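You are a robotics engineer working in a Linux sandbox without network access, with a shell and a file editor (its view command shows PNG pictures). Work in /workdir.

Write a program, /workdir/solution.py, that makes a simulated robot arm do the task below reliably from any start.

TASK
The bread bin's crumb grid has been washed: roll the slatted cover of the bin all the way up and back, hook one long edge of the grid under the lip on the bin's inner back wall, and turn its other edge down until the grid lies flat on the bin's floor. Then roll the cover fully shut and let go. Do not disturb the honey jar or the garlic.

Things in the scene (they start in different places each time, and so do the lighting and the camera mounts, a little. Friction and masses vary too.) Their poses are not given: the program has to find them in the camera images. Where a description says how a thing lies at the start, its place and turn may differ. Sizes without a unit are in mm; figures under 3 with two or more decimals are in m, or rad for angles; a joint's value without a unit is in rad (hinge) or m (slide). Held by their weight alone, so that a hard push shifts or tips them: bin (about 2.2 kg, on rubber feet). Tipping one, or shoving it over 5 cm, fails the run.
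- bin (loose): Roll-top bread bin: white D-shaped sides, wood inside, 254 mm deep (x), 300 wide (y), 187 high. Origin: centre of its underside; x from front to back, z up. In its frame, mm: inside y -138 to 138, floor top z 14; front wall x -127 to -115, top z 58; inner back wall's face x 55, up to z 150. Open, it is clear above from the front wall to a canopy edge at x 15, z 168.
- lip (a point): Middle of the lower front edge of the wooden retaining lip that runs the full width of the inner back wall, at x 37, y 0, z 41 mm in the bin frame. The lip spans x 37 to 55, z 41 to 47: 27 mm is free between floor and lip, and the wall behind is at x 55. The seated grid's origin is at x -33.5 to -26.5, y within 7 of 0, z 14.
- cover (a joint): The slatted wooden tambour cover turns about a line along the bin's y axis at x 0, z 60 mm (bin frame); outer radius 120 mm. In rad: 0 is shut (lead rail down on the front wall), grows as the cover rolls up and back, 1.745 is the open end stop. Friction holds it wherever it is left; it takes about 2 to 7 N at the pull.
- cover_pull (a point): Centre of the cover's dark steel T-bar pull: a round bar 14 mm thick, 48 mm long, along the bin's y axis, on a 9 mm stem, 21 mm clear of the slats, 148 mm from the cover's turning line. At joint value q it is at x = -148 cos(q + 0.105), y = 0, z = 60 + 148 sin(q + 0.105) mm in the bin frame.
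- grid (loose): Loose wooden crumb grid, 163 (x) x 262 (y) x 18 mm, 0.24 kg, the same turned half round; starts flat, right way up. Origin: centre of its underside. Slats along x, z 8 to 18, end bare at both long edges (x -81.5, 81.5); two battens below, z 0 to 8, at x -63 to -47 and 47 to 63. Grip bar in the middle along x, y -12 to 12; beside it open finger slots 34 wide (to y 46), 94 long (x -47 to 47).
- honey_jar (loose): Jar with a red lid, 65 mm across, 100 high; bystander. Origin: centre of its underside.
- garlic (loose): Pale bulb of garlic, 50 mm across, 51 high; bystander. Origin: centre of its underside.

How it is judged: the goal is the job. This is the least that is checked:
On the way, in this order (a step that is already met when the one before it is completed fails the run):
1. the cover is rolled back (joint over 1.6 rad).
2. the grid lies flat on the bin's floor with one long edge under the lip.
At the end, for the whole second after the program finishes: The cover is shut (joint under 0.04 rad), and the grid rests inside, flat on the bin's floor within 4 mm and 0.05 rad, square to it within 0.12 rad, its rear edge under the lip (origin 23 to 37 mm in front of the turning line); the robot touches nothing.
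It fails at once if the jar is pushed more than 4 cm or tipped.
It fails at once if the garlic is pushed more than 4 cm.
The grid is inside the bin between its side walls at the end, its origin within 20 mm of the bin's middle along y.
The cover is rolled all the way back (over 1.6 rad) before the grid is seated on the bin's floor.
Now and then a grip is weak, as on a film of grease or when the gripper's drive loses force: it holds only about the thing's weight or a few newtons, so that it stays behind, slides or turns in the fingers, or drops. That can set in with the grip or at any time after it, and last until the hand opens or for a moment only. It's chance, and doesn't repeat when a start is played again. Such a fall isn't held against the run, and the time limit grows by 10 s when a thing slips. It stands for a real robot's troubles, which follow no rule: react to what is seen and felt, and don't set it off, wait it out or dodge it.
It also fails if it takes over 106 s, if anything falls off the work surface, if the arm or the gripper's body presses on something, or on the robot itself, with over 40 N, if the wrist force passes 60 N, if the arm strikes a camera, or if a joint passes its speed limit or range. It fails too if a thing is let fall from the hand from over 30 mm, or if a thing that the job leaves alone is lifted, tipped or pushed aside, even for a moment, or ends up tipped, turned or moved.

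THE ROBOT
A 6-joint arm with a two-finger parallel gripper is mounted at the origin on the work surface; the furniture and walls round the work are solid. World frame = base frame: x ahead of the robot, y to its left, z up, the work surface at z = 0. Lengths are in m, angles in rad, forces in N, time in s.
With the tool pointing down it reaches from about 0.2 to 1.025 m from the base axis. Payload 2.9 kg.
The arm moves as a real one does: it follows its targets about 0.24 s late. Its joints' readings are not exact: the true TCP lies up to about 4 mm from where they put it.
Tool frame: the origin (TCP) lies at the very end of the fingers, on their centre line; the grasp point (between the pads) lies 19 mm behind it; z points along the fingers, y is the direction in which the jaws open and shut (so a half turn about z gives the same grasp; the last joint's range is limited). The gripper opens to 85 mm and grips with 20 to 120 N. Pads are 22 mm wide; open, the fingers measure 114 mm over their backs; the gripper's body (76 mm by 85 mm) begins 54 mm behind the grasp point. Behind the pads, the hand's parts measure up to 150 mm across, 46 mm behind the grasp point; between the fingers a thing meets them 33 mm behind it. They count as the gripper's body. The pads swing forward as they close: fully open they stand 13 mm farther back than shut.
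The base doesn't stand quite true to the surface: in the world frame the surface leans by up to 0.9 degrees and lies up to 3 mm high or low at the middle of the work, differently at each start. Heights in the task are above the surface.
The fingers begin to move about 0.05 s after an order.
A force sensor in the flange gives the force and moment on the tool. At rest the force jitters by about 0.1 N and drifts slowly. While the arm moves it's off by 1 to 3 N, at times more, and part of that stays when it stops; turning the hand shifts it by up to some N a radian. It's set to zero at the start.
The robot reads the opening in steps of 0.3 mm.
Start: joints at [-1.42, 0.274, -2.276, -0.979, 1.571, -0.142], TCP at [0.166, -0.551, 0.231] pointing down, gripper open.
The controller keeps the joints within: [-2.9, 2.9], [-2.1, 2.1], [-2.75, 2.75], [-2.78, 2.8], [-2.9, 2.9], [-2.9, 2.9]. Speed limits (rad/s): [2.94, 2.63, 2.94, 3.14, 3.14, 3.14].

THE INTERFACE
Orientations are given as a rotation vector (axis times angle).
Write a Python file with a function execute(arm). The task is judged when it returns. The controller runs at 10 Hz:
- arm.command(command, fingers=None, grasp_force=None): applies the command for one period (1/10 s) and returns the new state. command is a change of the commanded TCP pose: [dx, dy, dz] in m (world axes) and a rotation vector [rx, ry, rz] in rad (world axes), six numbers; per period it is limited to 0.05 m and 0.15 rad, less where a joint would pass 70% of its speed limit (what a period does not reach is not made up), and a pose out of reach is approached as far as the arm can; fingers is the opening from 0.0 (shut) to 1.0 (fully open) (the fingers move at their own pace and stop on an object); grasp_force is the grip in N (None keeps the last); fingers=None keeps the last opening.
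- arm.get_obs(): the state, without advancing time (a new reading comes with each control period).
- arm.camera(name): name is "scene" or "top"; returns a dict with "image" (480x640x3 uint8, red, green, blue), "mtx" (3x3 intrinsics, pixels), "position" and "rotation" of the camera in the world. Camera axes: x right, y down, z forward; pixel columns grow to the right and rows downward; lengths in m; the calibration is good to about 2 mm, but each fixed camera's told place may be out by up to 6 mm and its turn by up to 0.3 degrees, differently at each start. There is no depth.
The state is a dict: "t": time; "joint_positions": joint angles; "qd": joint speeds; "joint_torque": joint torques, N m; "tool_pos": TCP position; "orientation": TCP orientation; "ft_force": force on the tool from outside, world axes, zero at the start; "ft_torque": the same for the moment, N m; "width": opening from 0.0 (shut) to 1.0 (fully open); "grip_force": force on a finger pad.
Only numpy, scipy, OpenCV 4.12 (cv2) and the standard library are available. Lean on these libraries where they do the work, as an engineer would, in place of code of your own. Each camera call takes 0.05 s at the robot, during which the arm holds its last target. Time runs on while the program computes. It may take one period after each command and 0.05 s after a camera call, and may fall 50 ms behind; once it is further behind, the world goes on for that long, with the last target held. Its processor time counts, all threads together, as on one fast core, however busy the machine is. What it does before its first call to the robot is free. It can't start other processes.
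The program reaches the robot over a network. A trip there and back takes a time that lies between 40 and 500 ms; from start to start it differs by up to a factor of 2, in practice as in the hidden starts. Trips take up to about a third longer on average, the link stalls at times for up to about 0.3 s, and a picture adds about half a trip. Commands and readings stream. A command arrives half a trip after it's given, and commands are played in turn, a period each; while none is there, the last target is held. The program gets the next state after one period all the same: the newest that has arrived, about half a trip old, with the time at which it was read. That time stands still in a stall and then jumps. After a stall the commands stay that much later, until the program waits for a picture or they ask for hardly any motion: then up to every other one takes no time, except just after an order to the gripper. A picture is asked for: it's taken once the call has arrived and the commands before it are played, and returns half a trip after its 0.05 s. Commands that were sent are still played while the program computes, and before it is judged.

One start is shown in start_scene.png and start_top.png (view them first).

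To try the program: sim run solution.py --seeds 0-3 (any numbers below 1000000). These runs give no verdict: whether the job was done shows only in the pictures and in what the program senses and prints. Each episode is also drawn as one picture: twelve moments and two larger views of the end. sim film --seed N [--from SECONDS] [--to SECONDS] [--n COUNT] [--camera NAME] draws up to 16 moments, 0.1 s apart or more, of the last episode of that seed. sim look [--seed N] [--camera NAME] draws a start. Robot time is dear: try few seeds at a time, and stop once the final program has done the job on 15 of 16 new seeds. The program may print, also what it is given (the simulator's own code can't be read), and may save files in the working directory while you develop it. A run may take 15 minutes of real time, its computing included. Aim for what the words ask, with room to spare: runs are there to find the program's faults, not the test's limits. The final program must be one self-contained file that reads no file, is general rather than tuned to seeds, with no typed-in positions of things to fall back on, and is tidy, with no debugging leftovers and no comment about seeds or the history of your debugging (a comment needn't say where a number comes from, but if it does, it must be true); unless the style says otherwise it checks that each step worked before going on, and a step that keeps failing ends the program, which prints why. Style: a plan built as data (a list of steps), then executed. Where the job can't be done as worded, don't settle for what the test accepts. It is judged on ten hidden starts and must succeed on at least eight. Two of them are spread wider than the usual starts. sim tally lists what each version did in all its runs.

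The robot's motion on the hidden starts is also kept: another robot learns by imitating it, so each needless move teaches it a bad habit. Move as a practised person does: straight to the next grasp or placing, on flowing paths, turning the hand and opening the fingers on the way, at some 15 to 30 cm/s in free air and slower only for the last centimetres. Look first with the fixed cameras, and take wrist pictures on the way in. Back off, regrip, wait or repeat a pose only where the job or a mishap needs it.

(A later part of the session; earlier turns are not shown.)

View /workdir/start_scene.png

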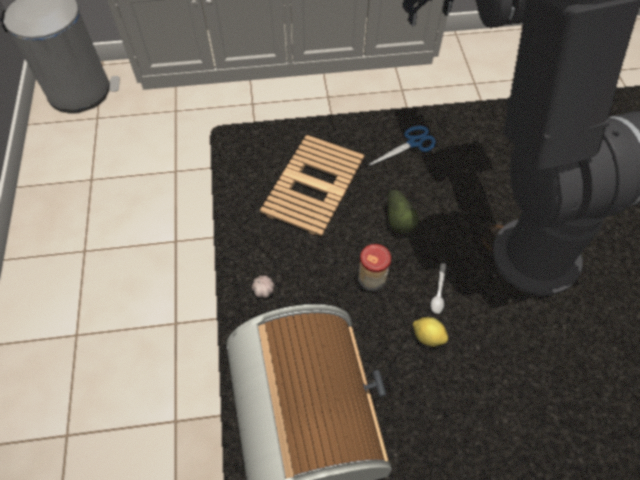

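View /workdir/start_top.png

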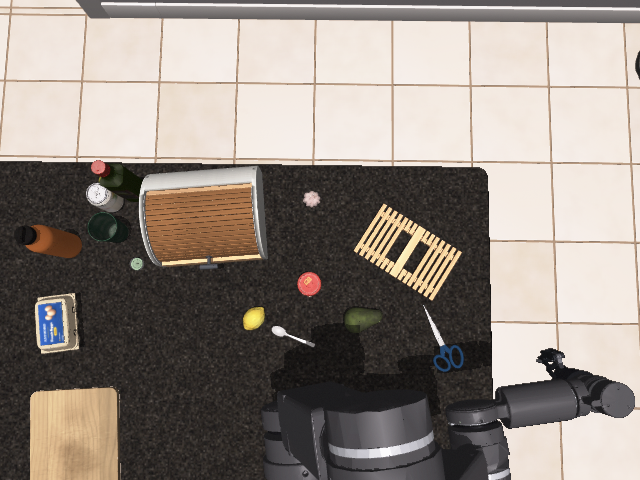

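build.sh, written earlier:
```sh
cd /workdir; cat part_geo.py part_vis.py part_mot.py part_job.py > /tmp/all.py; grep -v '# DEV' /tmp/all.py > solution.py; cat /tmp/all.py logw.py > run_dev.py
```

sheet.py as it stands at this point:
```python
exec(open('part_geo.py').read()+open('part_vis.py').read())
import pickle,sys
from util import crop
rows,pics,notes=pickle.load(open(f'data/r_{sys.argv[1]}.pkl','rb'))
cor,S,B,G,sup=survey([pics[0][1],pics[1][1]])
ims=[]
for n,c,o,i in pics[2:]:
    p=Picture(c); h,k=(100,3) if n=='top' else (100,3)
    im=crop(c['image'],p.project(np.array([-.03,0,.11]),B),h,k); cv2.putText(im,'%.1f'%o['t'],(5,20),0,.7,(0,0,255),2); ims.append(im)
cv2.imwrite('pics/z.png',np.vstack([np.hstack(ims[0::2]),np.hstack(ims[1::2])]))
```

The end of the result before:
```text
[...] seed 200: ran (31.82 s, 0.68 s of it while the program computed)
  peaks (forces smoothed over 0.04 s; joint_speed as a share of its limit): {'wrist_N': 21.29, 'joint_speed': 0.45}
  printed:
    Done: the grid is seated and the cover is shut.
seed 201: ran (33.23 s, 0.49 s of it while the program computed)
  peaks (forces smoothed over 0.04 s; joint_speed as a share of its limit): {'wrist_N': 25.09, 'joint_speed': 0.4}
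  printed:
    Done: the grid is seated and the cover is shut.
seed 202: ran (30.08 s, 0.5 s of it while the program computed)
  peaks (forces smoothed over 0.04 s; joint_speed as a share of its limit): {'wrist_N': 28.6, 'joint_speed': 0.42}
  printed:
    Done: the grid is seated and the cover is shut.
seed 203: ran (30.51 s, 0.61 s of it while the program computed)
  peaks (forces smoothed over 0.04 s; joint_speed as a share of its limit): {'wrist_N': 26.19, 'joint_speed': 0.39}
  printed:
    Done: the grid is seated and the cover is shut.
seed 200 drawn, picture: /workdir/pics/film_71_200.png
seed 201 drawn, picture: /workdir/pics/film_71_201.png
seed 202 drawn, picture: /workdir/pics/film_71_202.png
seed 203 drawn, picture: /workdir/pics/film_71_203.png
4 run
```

```bash
cd /workdir; sed -i 's/^GRID_OPENING, GRID_GRIP = 44 \* MM, 22 .*/GRID_OPENING, GRID_GRIP = 44 * MM, 22/' part_job.py; sh build.sh; sed -i -e :a -e '/^\n*$/{$d;N;ba' -e '}' solution.py; sim run solution.py --seeds 204-207
cat > sheet.py <<'E'
import sys,glob,cv2,numpy as np
rows=[]
for s in sys.argv[1:]:
    im=cv2.imread(sorted(glob.glob(f'pics/film_*_{s}.png'),key=lambda f:int(f.split('_')[1]))[-1])
    rows.append(np.hstack([cv2.resize(im[450:675,0:900],None,fx=1.5,fy=1.5,interpolation=cv2.INTER_CUBIC)[:337],cv2.resize(im[675:,600:],(450,337))]))
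cv2.imwrite('pics/z.png',np.vstack(rows))
E
python3 sheet.py 200 201 202 203
```

View /workdir/pics/z.png

```text
seed 204: ran (31.47 s, 0.89 s of it while the program computed)
  peaks (forces smoothed over 0.04 s; joint_speed as a share of its limit): {'wrist_N': 26.71, 'joint_speed': 0.41}
  printed:
    Done: the grid is seated and the cover is shut.
seed 205: ran (36.64 s, 0.58 s of it while the program computed)
  peaks (forces smoothed over 0.04 s; joint_speed as a share of its limit): {'wrist_N': 28.75, 'joint_speed': 0.39}
  printed:
    14.3 s, carry the grid over the bin: the grid slipped out of the fingers
    Done: the grid is seated and the cover is shut.
seed 206: ran (32.44 s, 0.39 s of it while the program computed)
  peaks (forces smoothed over 0.04 s; joint_speed as a share of its limit): {'wrist_N': 21.05, 'joint_speed': 0.45}
  printed:
    Done: the grid is seated and the cover is shut.
seed 207: ran (30.67 s, 0.73 s of it while the program computed)
  peaks (forces smoothed over 0.04 s; joint_speed as a share of its limit): {'wrist_N': 24.3, 'joint_speed': 0.44}
  printed:
    Done: the grid is seated and the cover is shut.
seed 204 drawn, picture: /workdir/pics/film_75_204.png
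seed 205 drawn, picture: /workdir/pics/film_75_205.png
seed 206 drawn, picture: /workdir/pics/film_75_206.png
seed 207 drawn, picture: /workdir/pics/film_75_207.png
4 run
```

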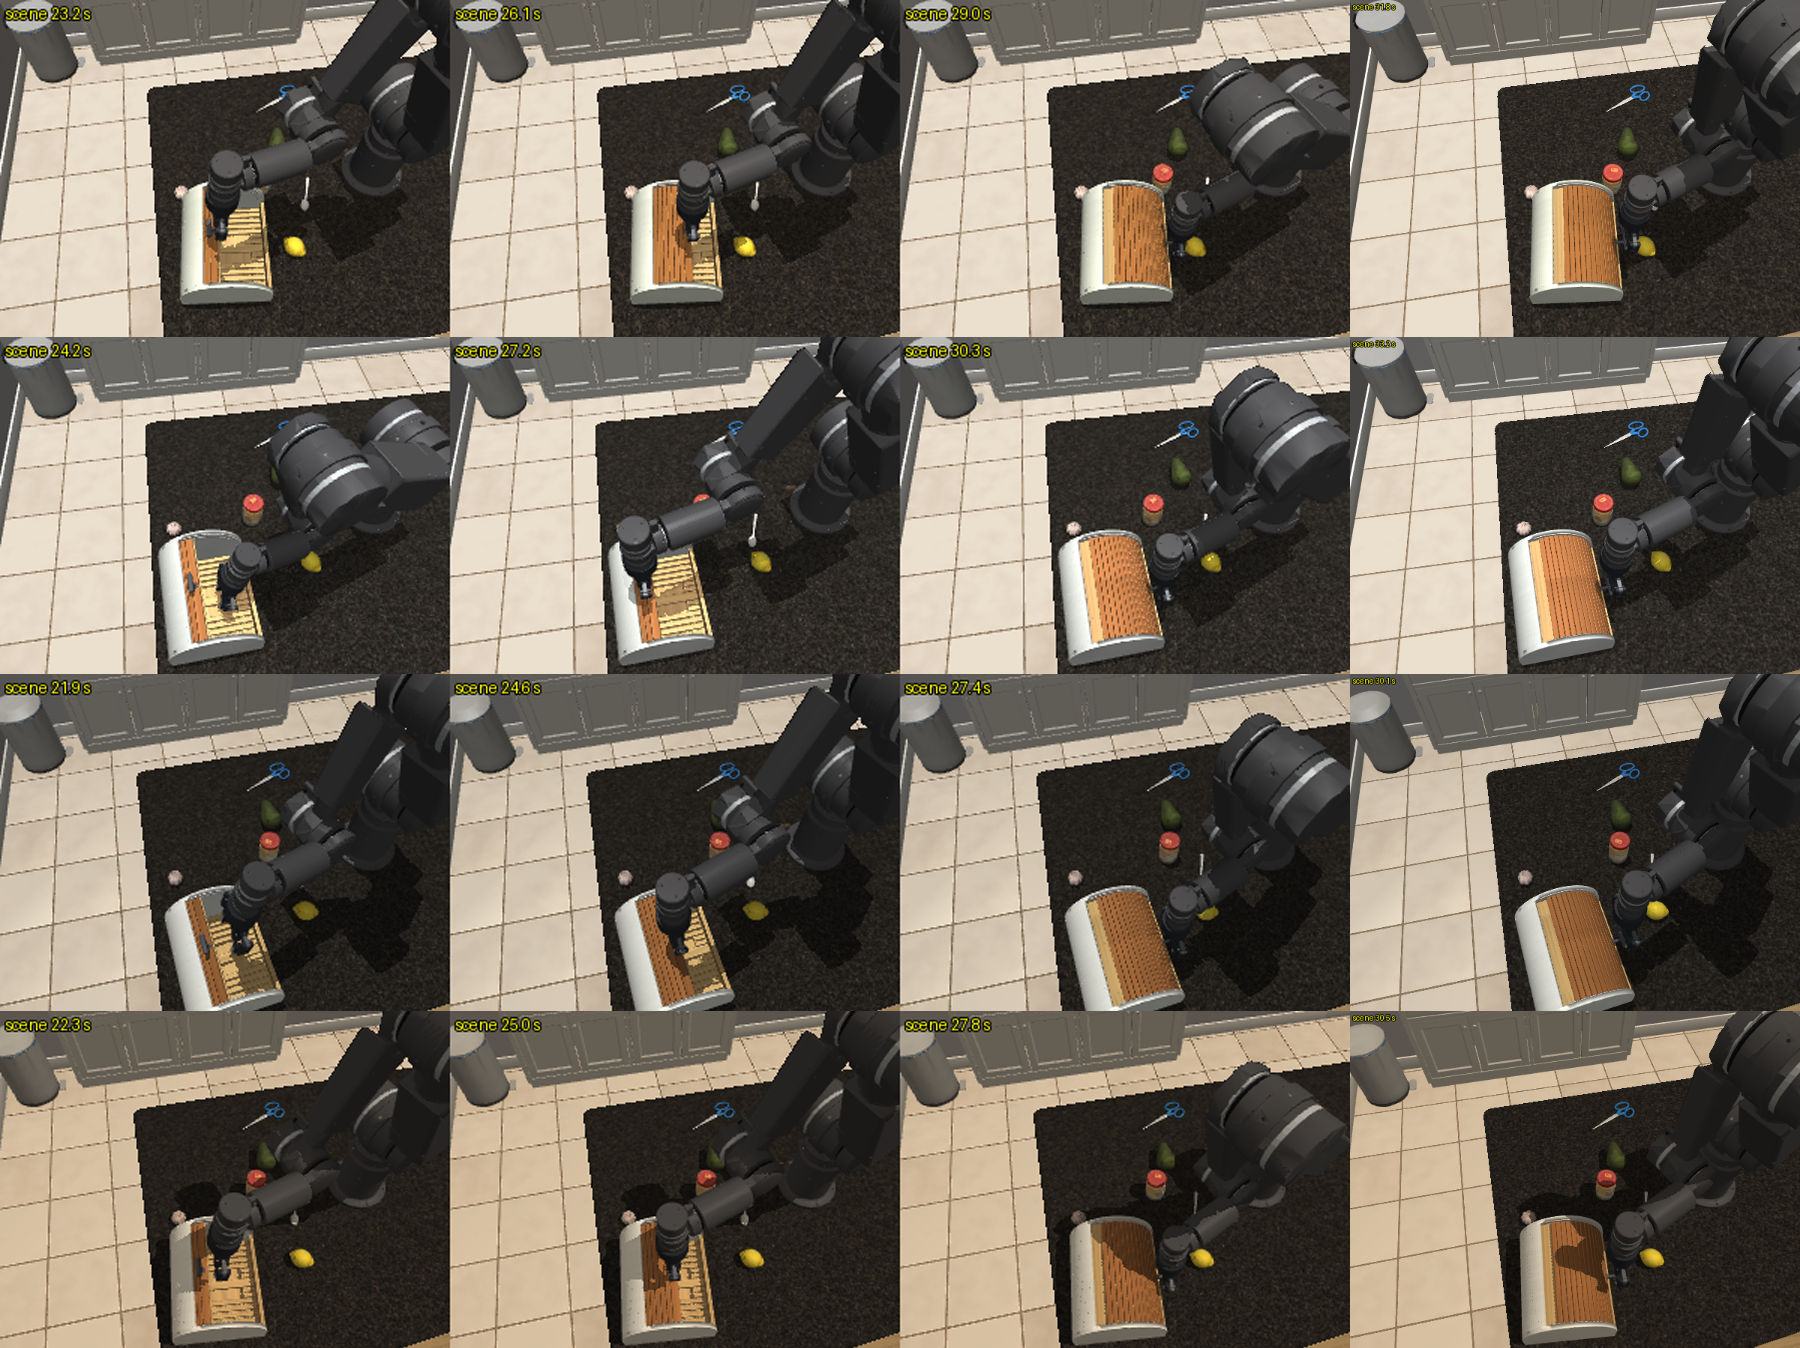

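```bash
cd /workdir; sim run solution.py --seeds 208-211 | grep -v drawn; sim run solution.py --seeds 212-215 | grep -v drawn
cat > sheet.py <<'E'
import sys,glob,cv2,numpy as np
rows=[]
for s in sys.argv[1:]:
    im=cv2.imread(sorted(glob.glob(f'pics/film_*_{s}.png'),key=lambda f:int(f.split('_')[1]))[-1])
    r=np.hstack([im[:225,:300],im[450:675,0:900],cv2.resize(im[675:,600:],(300,225),interpolation=cv2.INTER_AREA),cv2.resize(im[675:,:600],(300,225),interpolation=cv2.INTER_AREA)])
    cv2.putText(r,s,(5,215),0,.7,(0,0,255),2); rows.append(r)
cv2.imwrite('pics/z.png',np.vstack(rows))
E
python3 sheet.py 204 205 206 207 208 209; cp pics/z.png pics/z1.png; python3 sheet.py 210 211 212 213 214 215; sim tally | tail -4
```

View /workdir/pics/z1.png

View /workdir/pics/z.png

```text
seed 208: ran (33.27 s, 0.45 s of it while the program computed)
  peaks (forces smoothed over 0.04 s; joint_speed as a share of its limit): {'wrist_N': 26.02, 'joint_speed': 0.43}
  printed:
    Done: the grid is seated and the cover is shut.
seed 209: ran (31.42 s, 0.52 s of it while the program computed)
  peaks (forces smoothed over 0.04 s; joint_speed as a share of its limit): {'wrist_N': 26.29, 'joint_speed': 0.42}
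  printed:
    Done: the grid is seated and the cover is shut.
seed 210: ran (38.3 s, 0.83 s of it while the program computed)
  peaks (forces smoothed over 0.04 s; joint_speed as a share of its limit): {'wrist_N': 37.34, 'joint_speed': 0.43}
  printed:
    25.7 s, roll the cover shut: the pull slipped out of the fingers
    Done: the grid is seated and the cover is shut.
seed 211: ran (30.92 s, 0.81 s of it while the program computed)
  peaks (forces smoothed over 0.04 s; joint_speed as a share of its limit): {'wrist_N': 25.94, 'joint_speed': 0.39}
  printed:
    Done: the grid is seated and the cover is shut.
4 run
seed 212: ran (29.37 s, 0.65 s of it while the program computed)
  peaks (forces smoothed over 0.04 s; joint_speed as a share of its limit): {'wrist_N': 25.56, 'joint_speed': 0.46}
  printed:
    Done: the grid is seated and the cover is shut.
seed 213: ran (32.85 s, 0.7 s of it while the program computed)
  peaks (forces smoothed over 0.04 s; joint_speed as a share of its limit): {'wrist_N': 28.22, 'joint_speed': 0.45}
  printed:
    Done: the grid is seated and the cover is shut.
seed 214: stopped at 32.20 s: the force at the wrist passed 60 N (32.2 s, 0.48 s of it while the program computed)
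  peaks (forces smoothed over 0.04 s; joint_speed as a share of its limit): {'wrist_N': 60.99, 'joint_speed': 0.4}
  printed:
    14.3 s, carry the grid over the bin: the grid slipped out of the fingers
seed 215: ran (32.6 s, 0.48 s of it while the program computed)
  peaks (forces smoothed over 0.04 s; joint_speed as a share of its limit): {'wrist_N': 23.94, 'joint_speed': 0.44}
  printed:
    Done: the grid is seated and the cover is shut.
4 run
version 23, run_dev.py: 4 runs, on seeds 100-103; peak wrist force 28 N, highest fall 2 mm, largest shift of a thing to be left alone 0 mm
version 24, run_exp.py: 1 runs, on seeds 14; peak wrist force 41 N, highest fall 0 mm, largest shift of a thing to be left alone 0 mm
version 25, solution.py: 4 runs, on seeds 200-203; peak wrist force 29 N, highest fall 1 mm, largest shift of a thing to be left alone 0 mm
version 26, solution.py as it stands: 12 runs, on seeds 204-215; peak wrist force 61 N, highest fall 3 mm, largest shift of a thing to be left alone 31 mm
```

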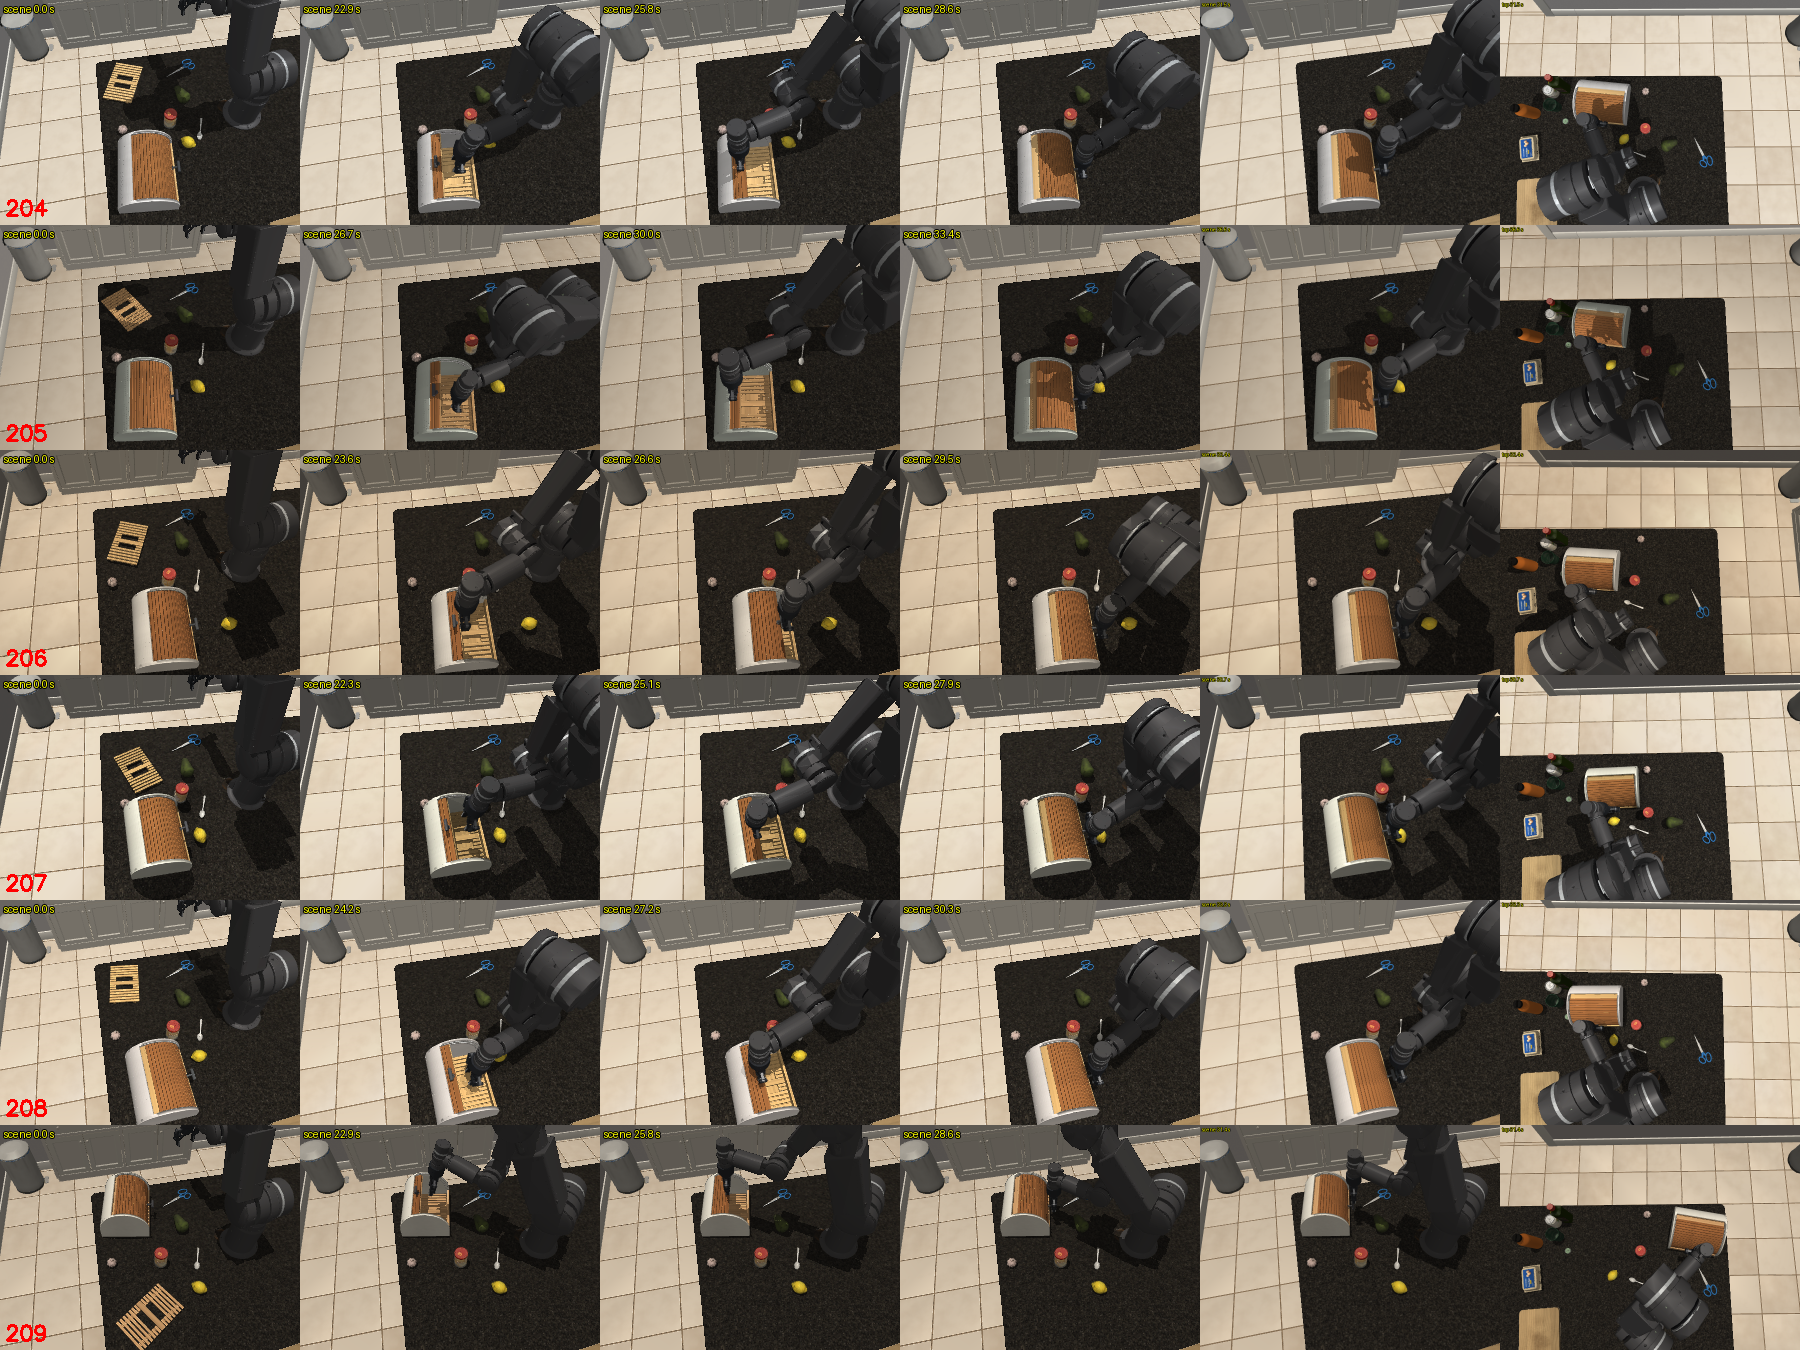

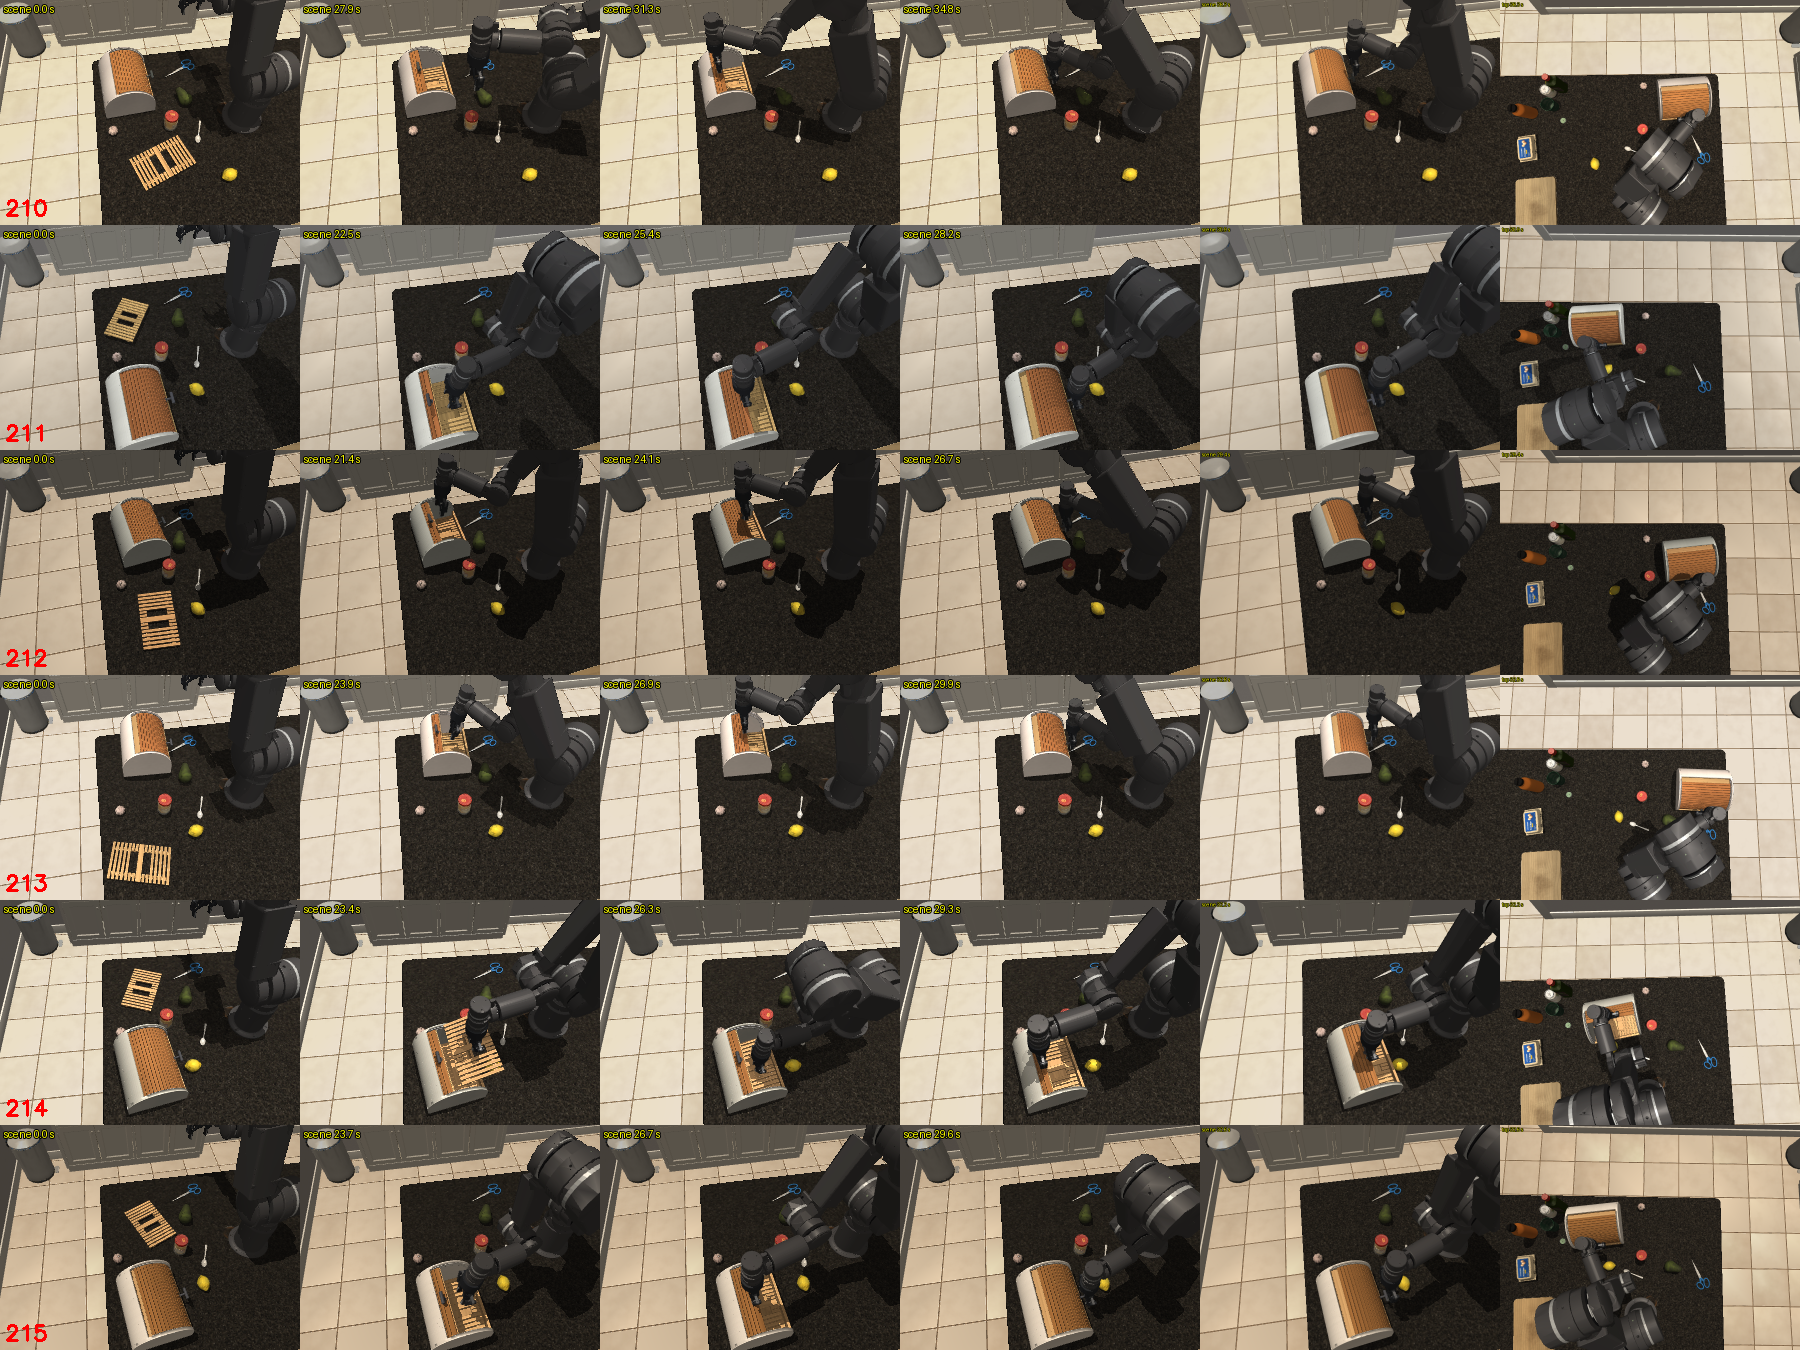

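```bash
cd /workdir; for s in $(seq 204 215); do sim film --seed $s --n 4 --camera top; done; sim film --help | head -20; python3 -c "
import cv2,glob
print(cv2.imread(sorted(glob.glob('pics/part_*_214.png'))[-1]).shape)"
```

```text
picture: /workdir/pics/part_3_204.png
picture: /workdir/pics/part_4_205.png
picture: /workdir/pics/part_5_206.png
picture: /workdir/pics/part_6_207.png
picture: /workdir/pics/part_7_208.png
picture: /workdir/pics/part_8_209.png
picture: /workdir/pics/part_9_210.png
picture: /workdir/pics/part_10_211.png
picture: /workdir/pics/part_11_212.png
picture: /workdir/pics/part_12_213.png
picture: /workdir/pics/part_13_214.png
picture: /workdir/pics/part_14_215.png
usage: sim film [-h] [--seed SEED] [--from START] [--to STOP] [--n N]
                [--camera CAMERA]

options:
  -h, --help       show this help message and exit
  --seed SEED
  --from START
  --to STOP
  --n N
  --camera CAMERA
(900, 1200, 3)
```

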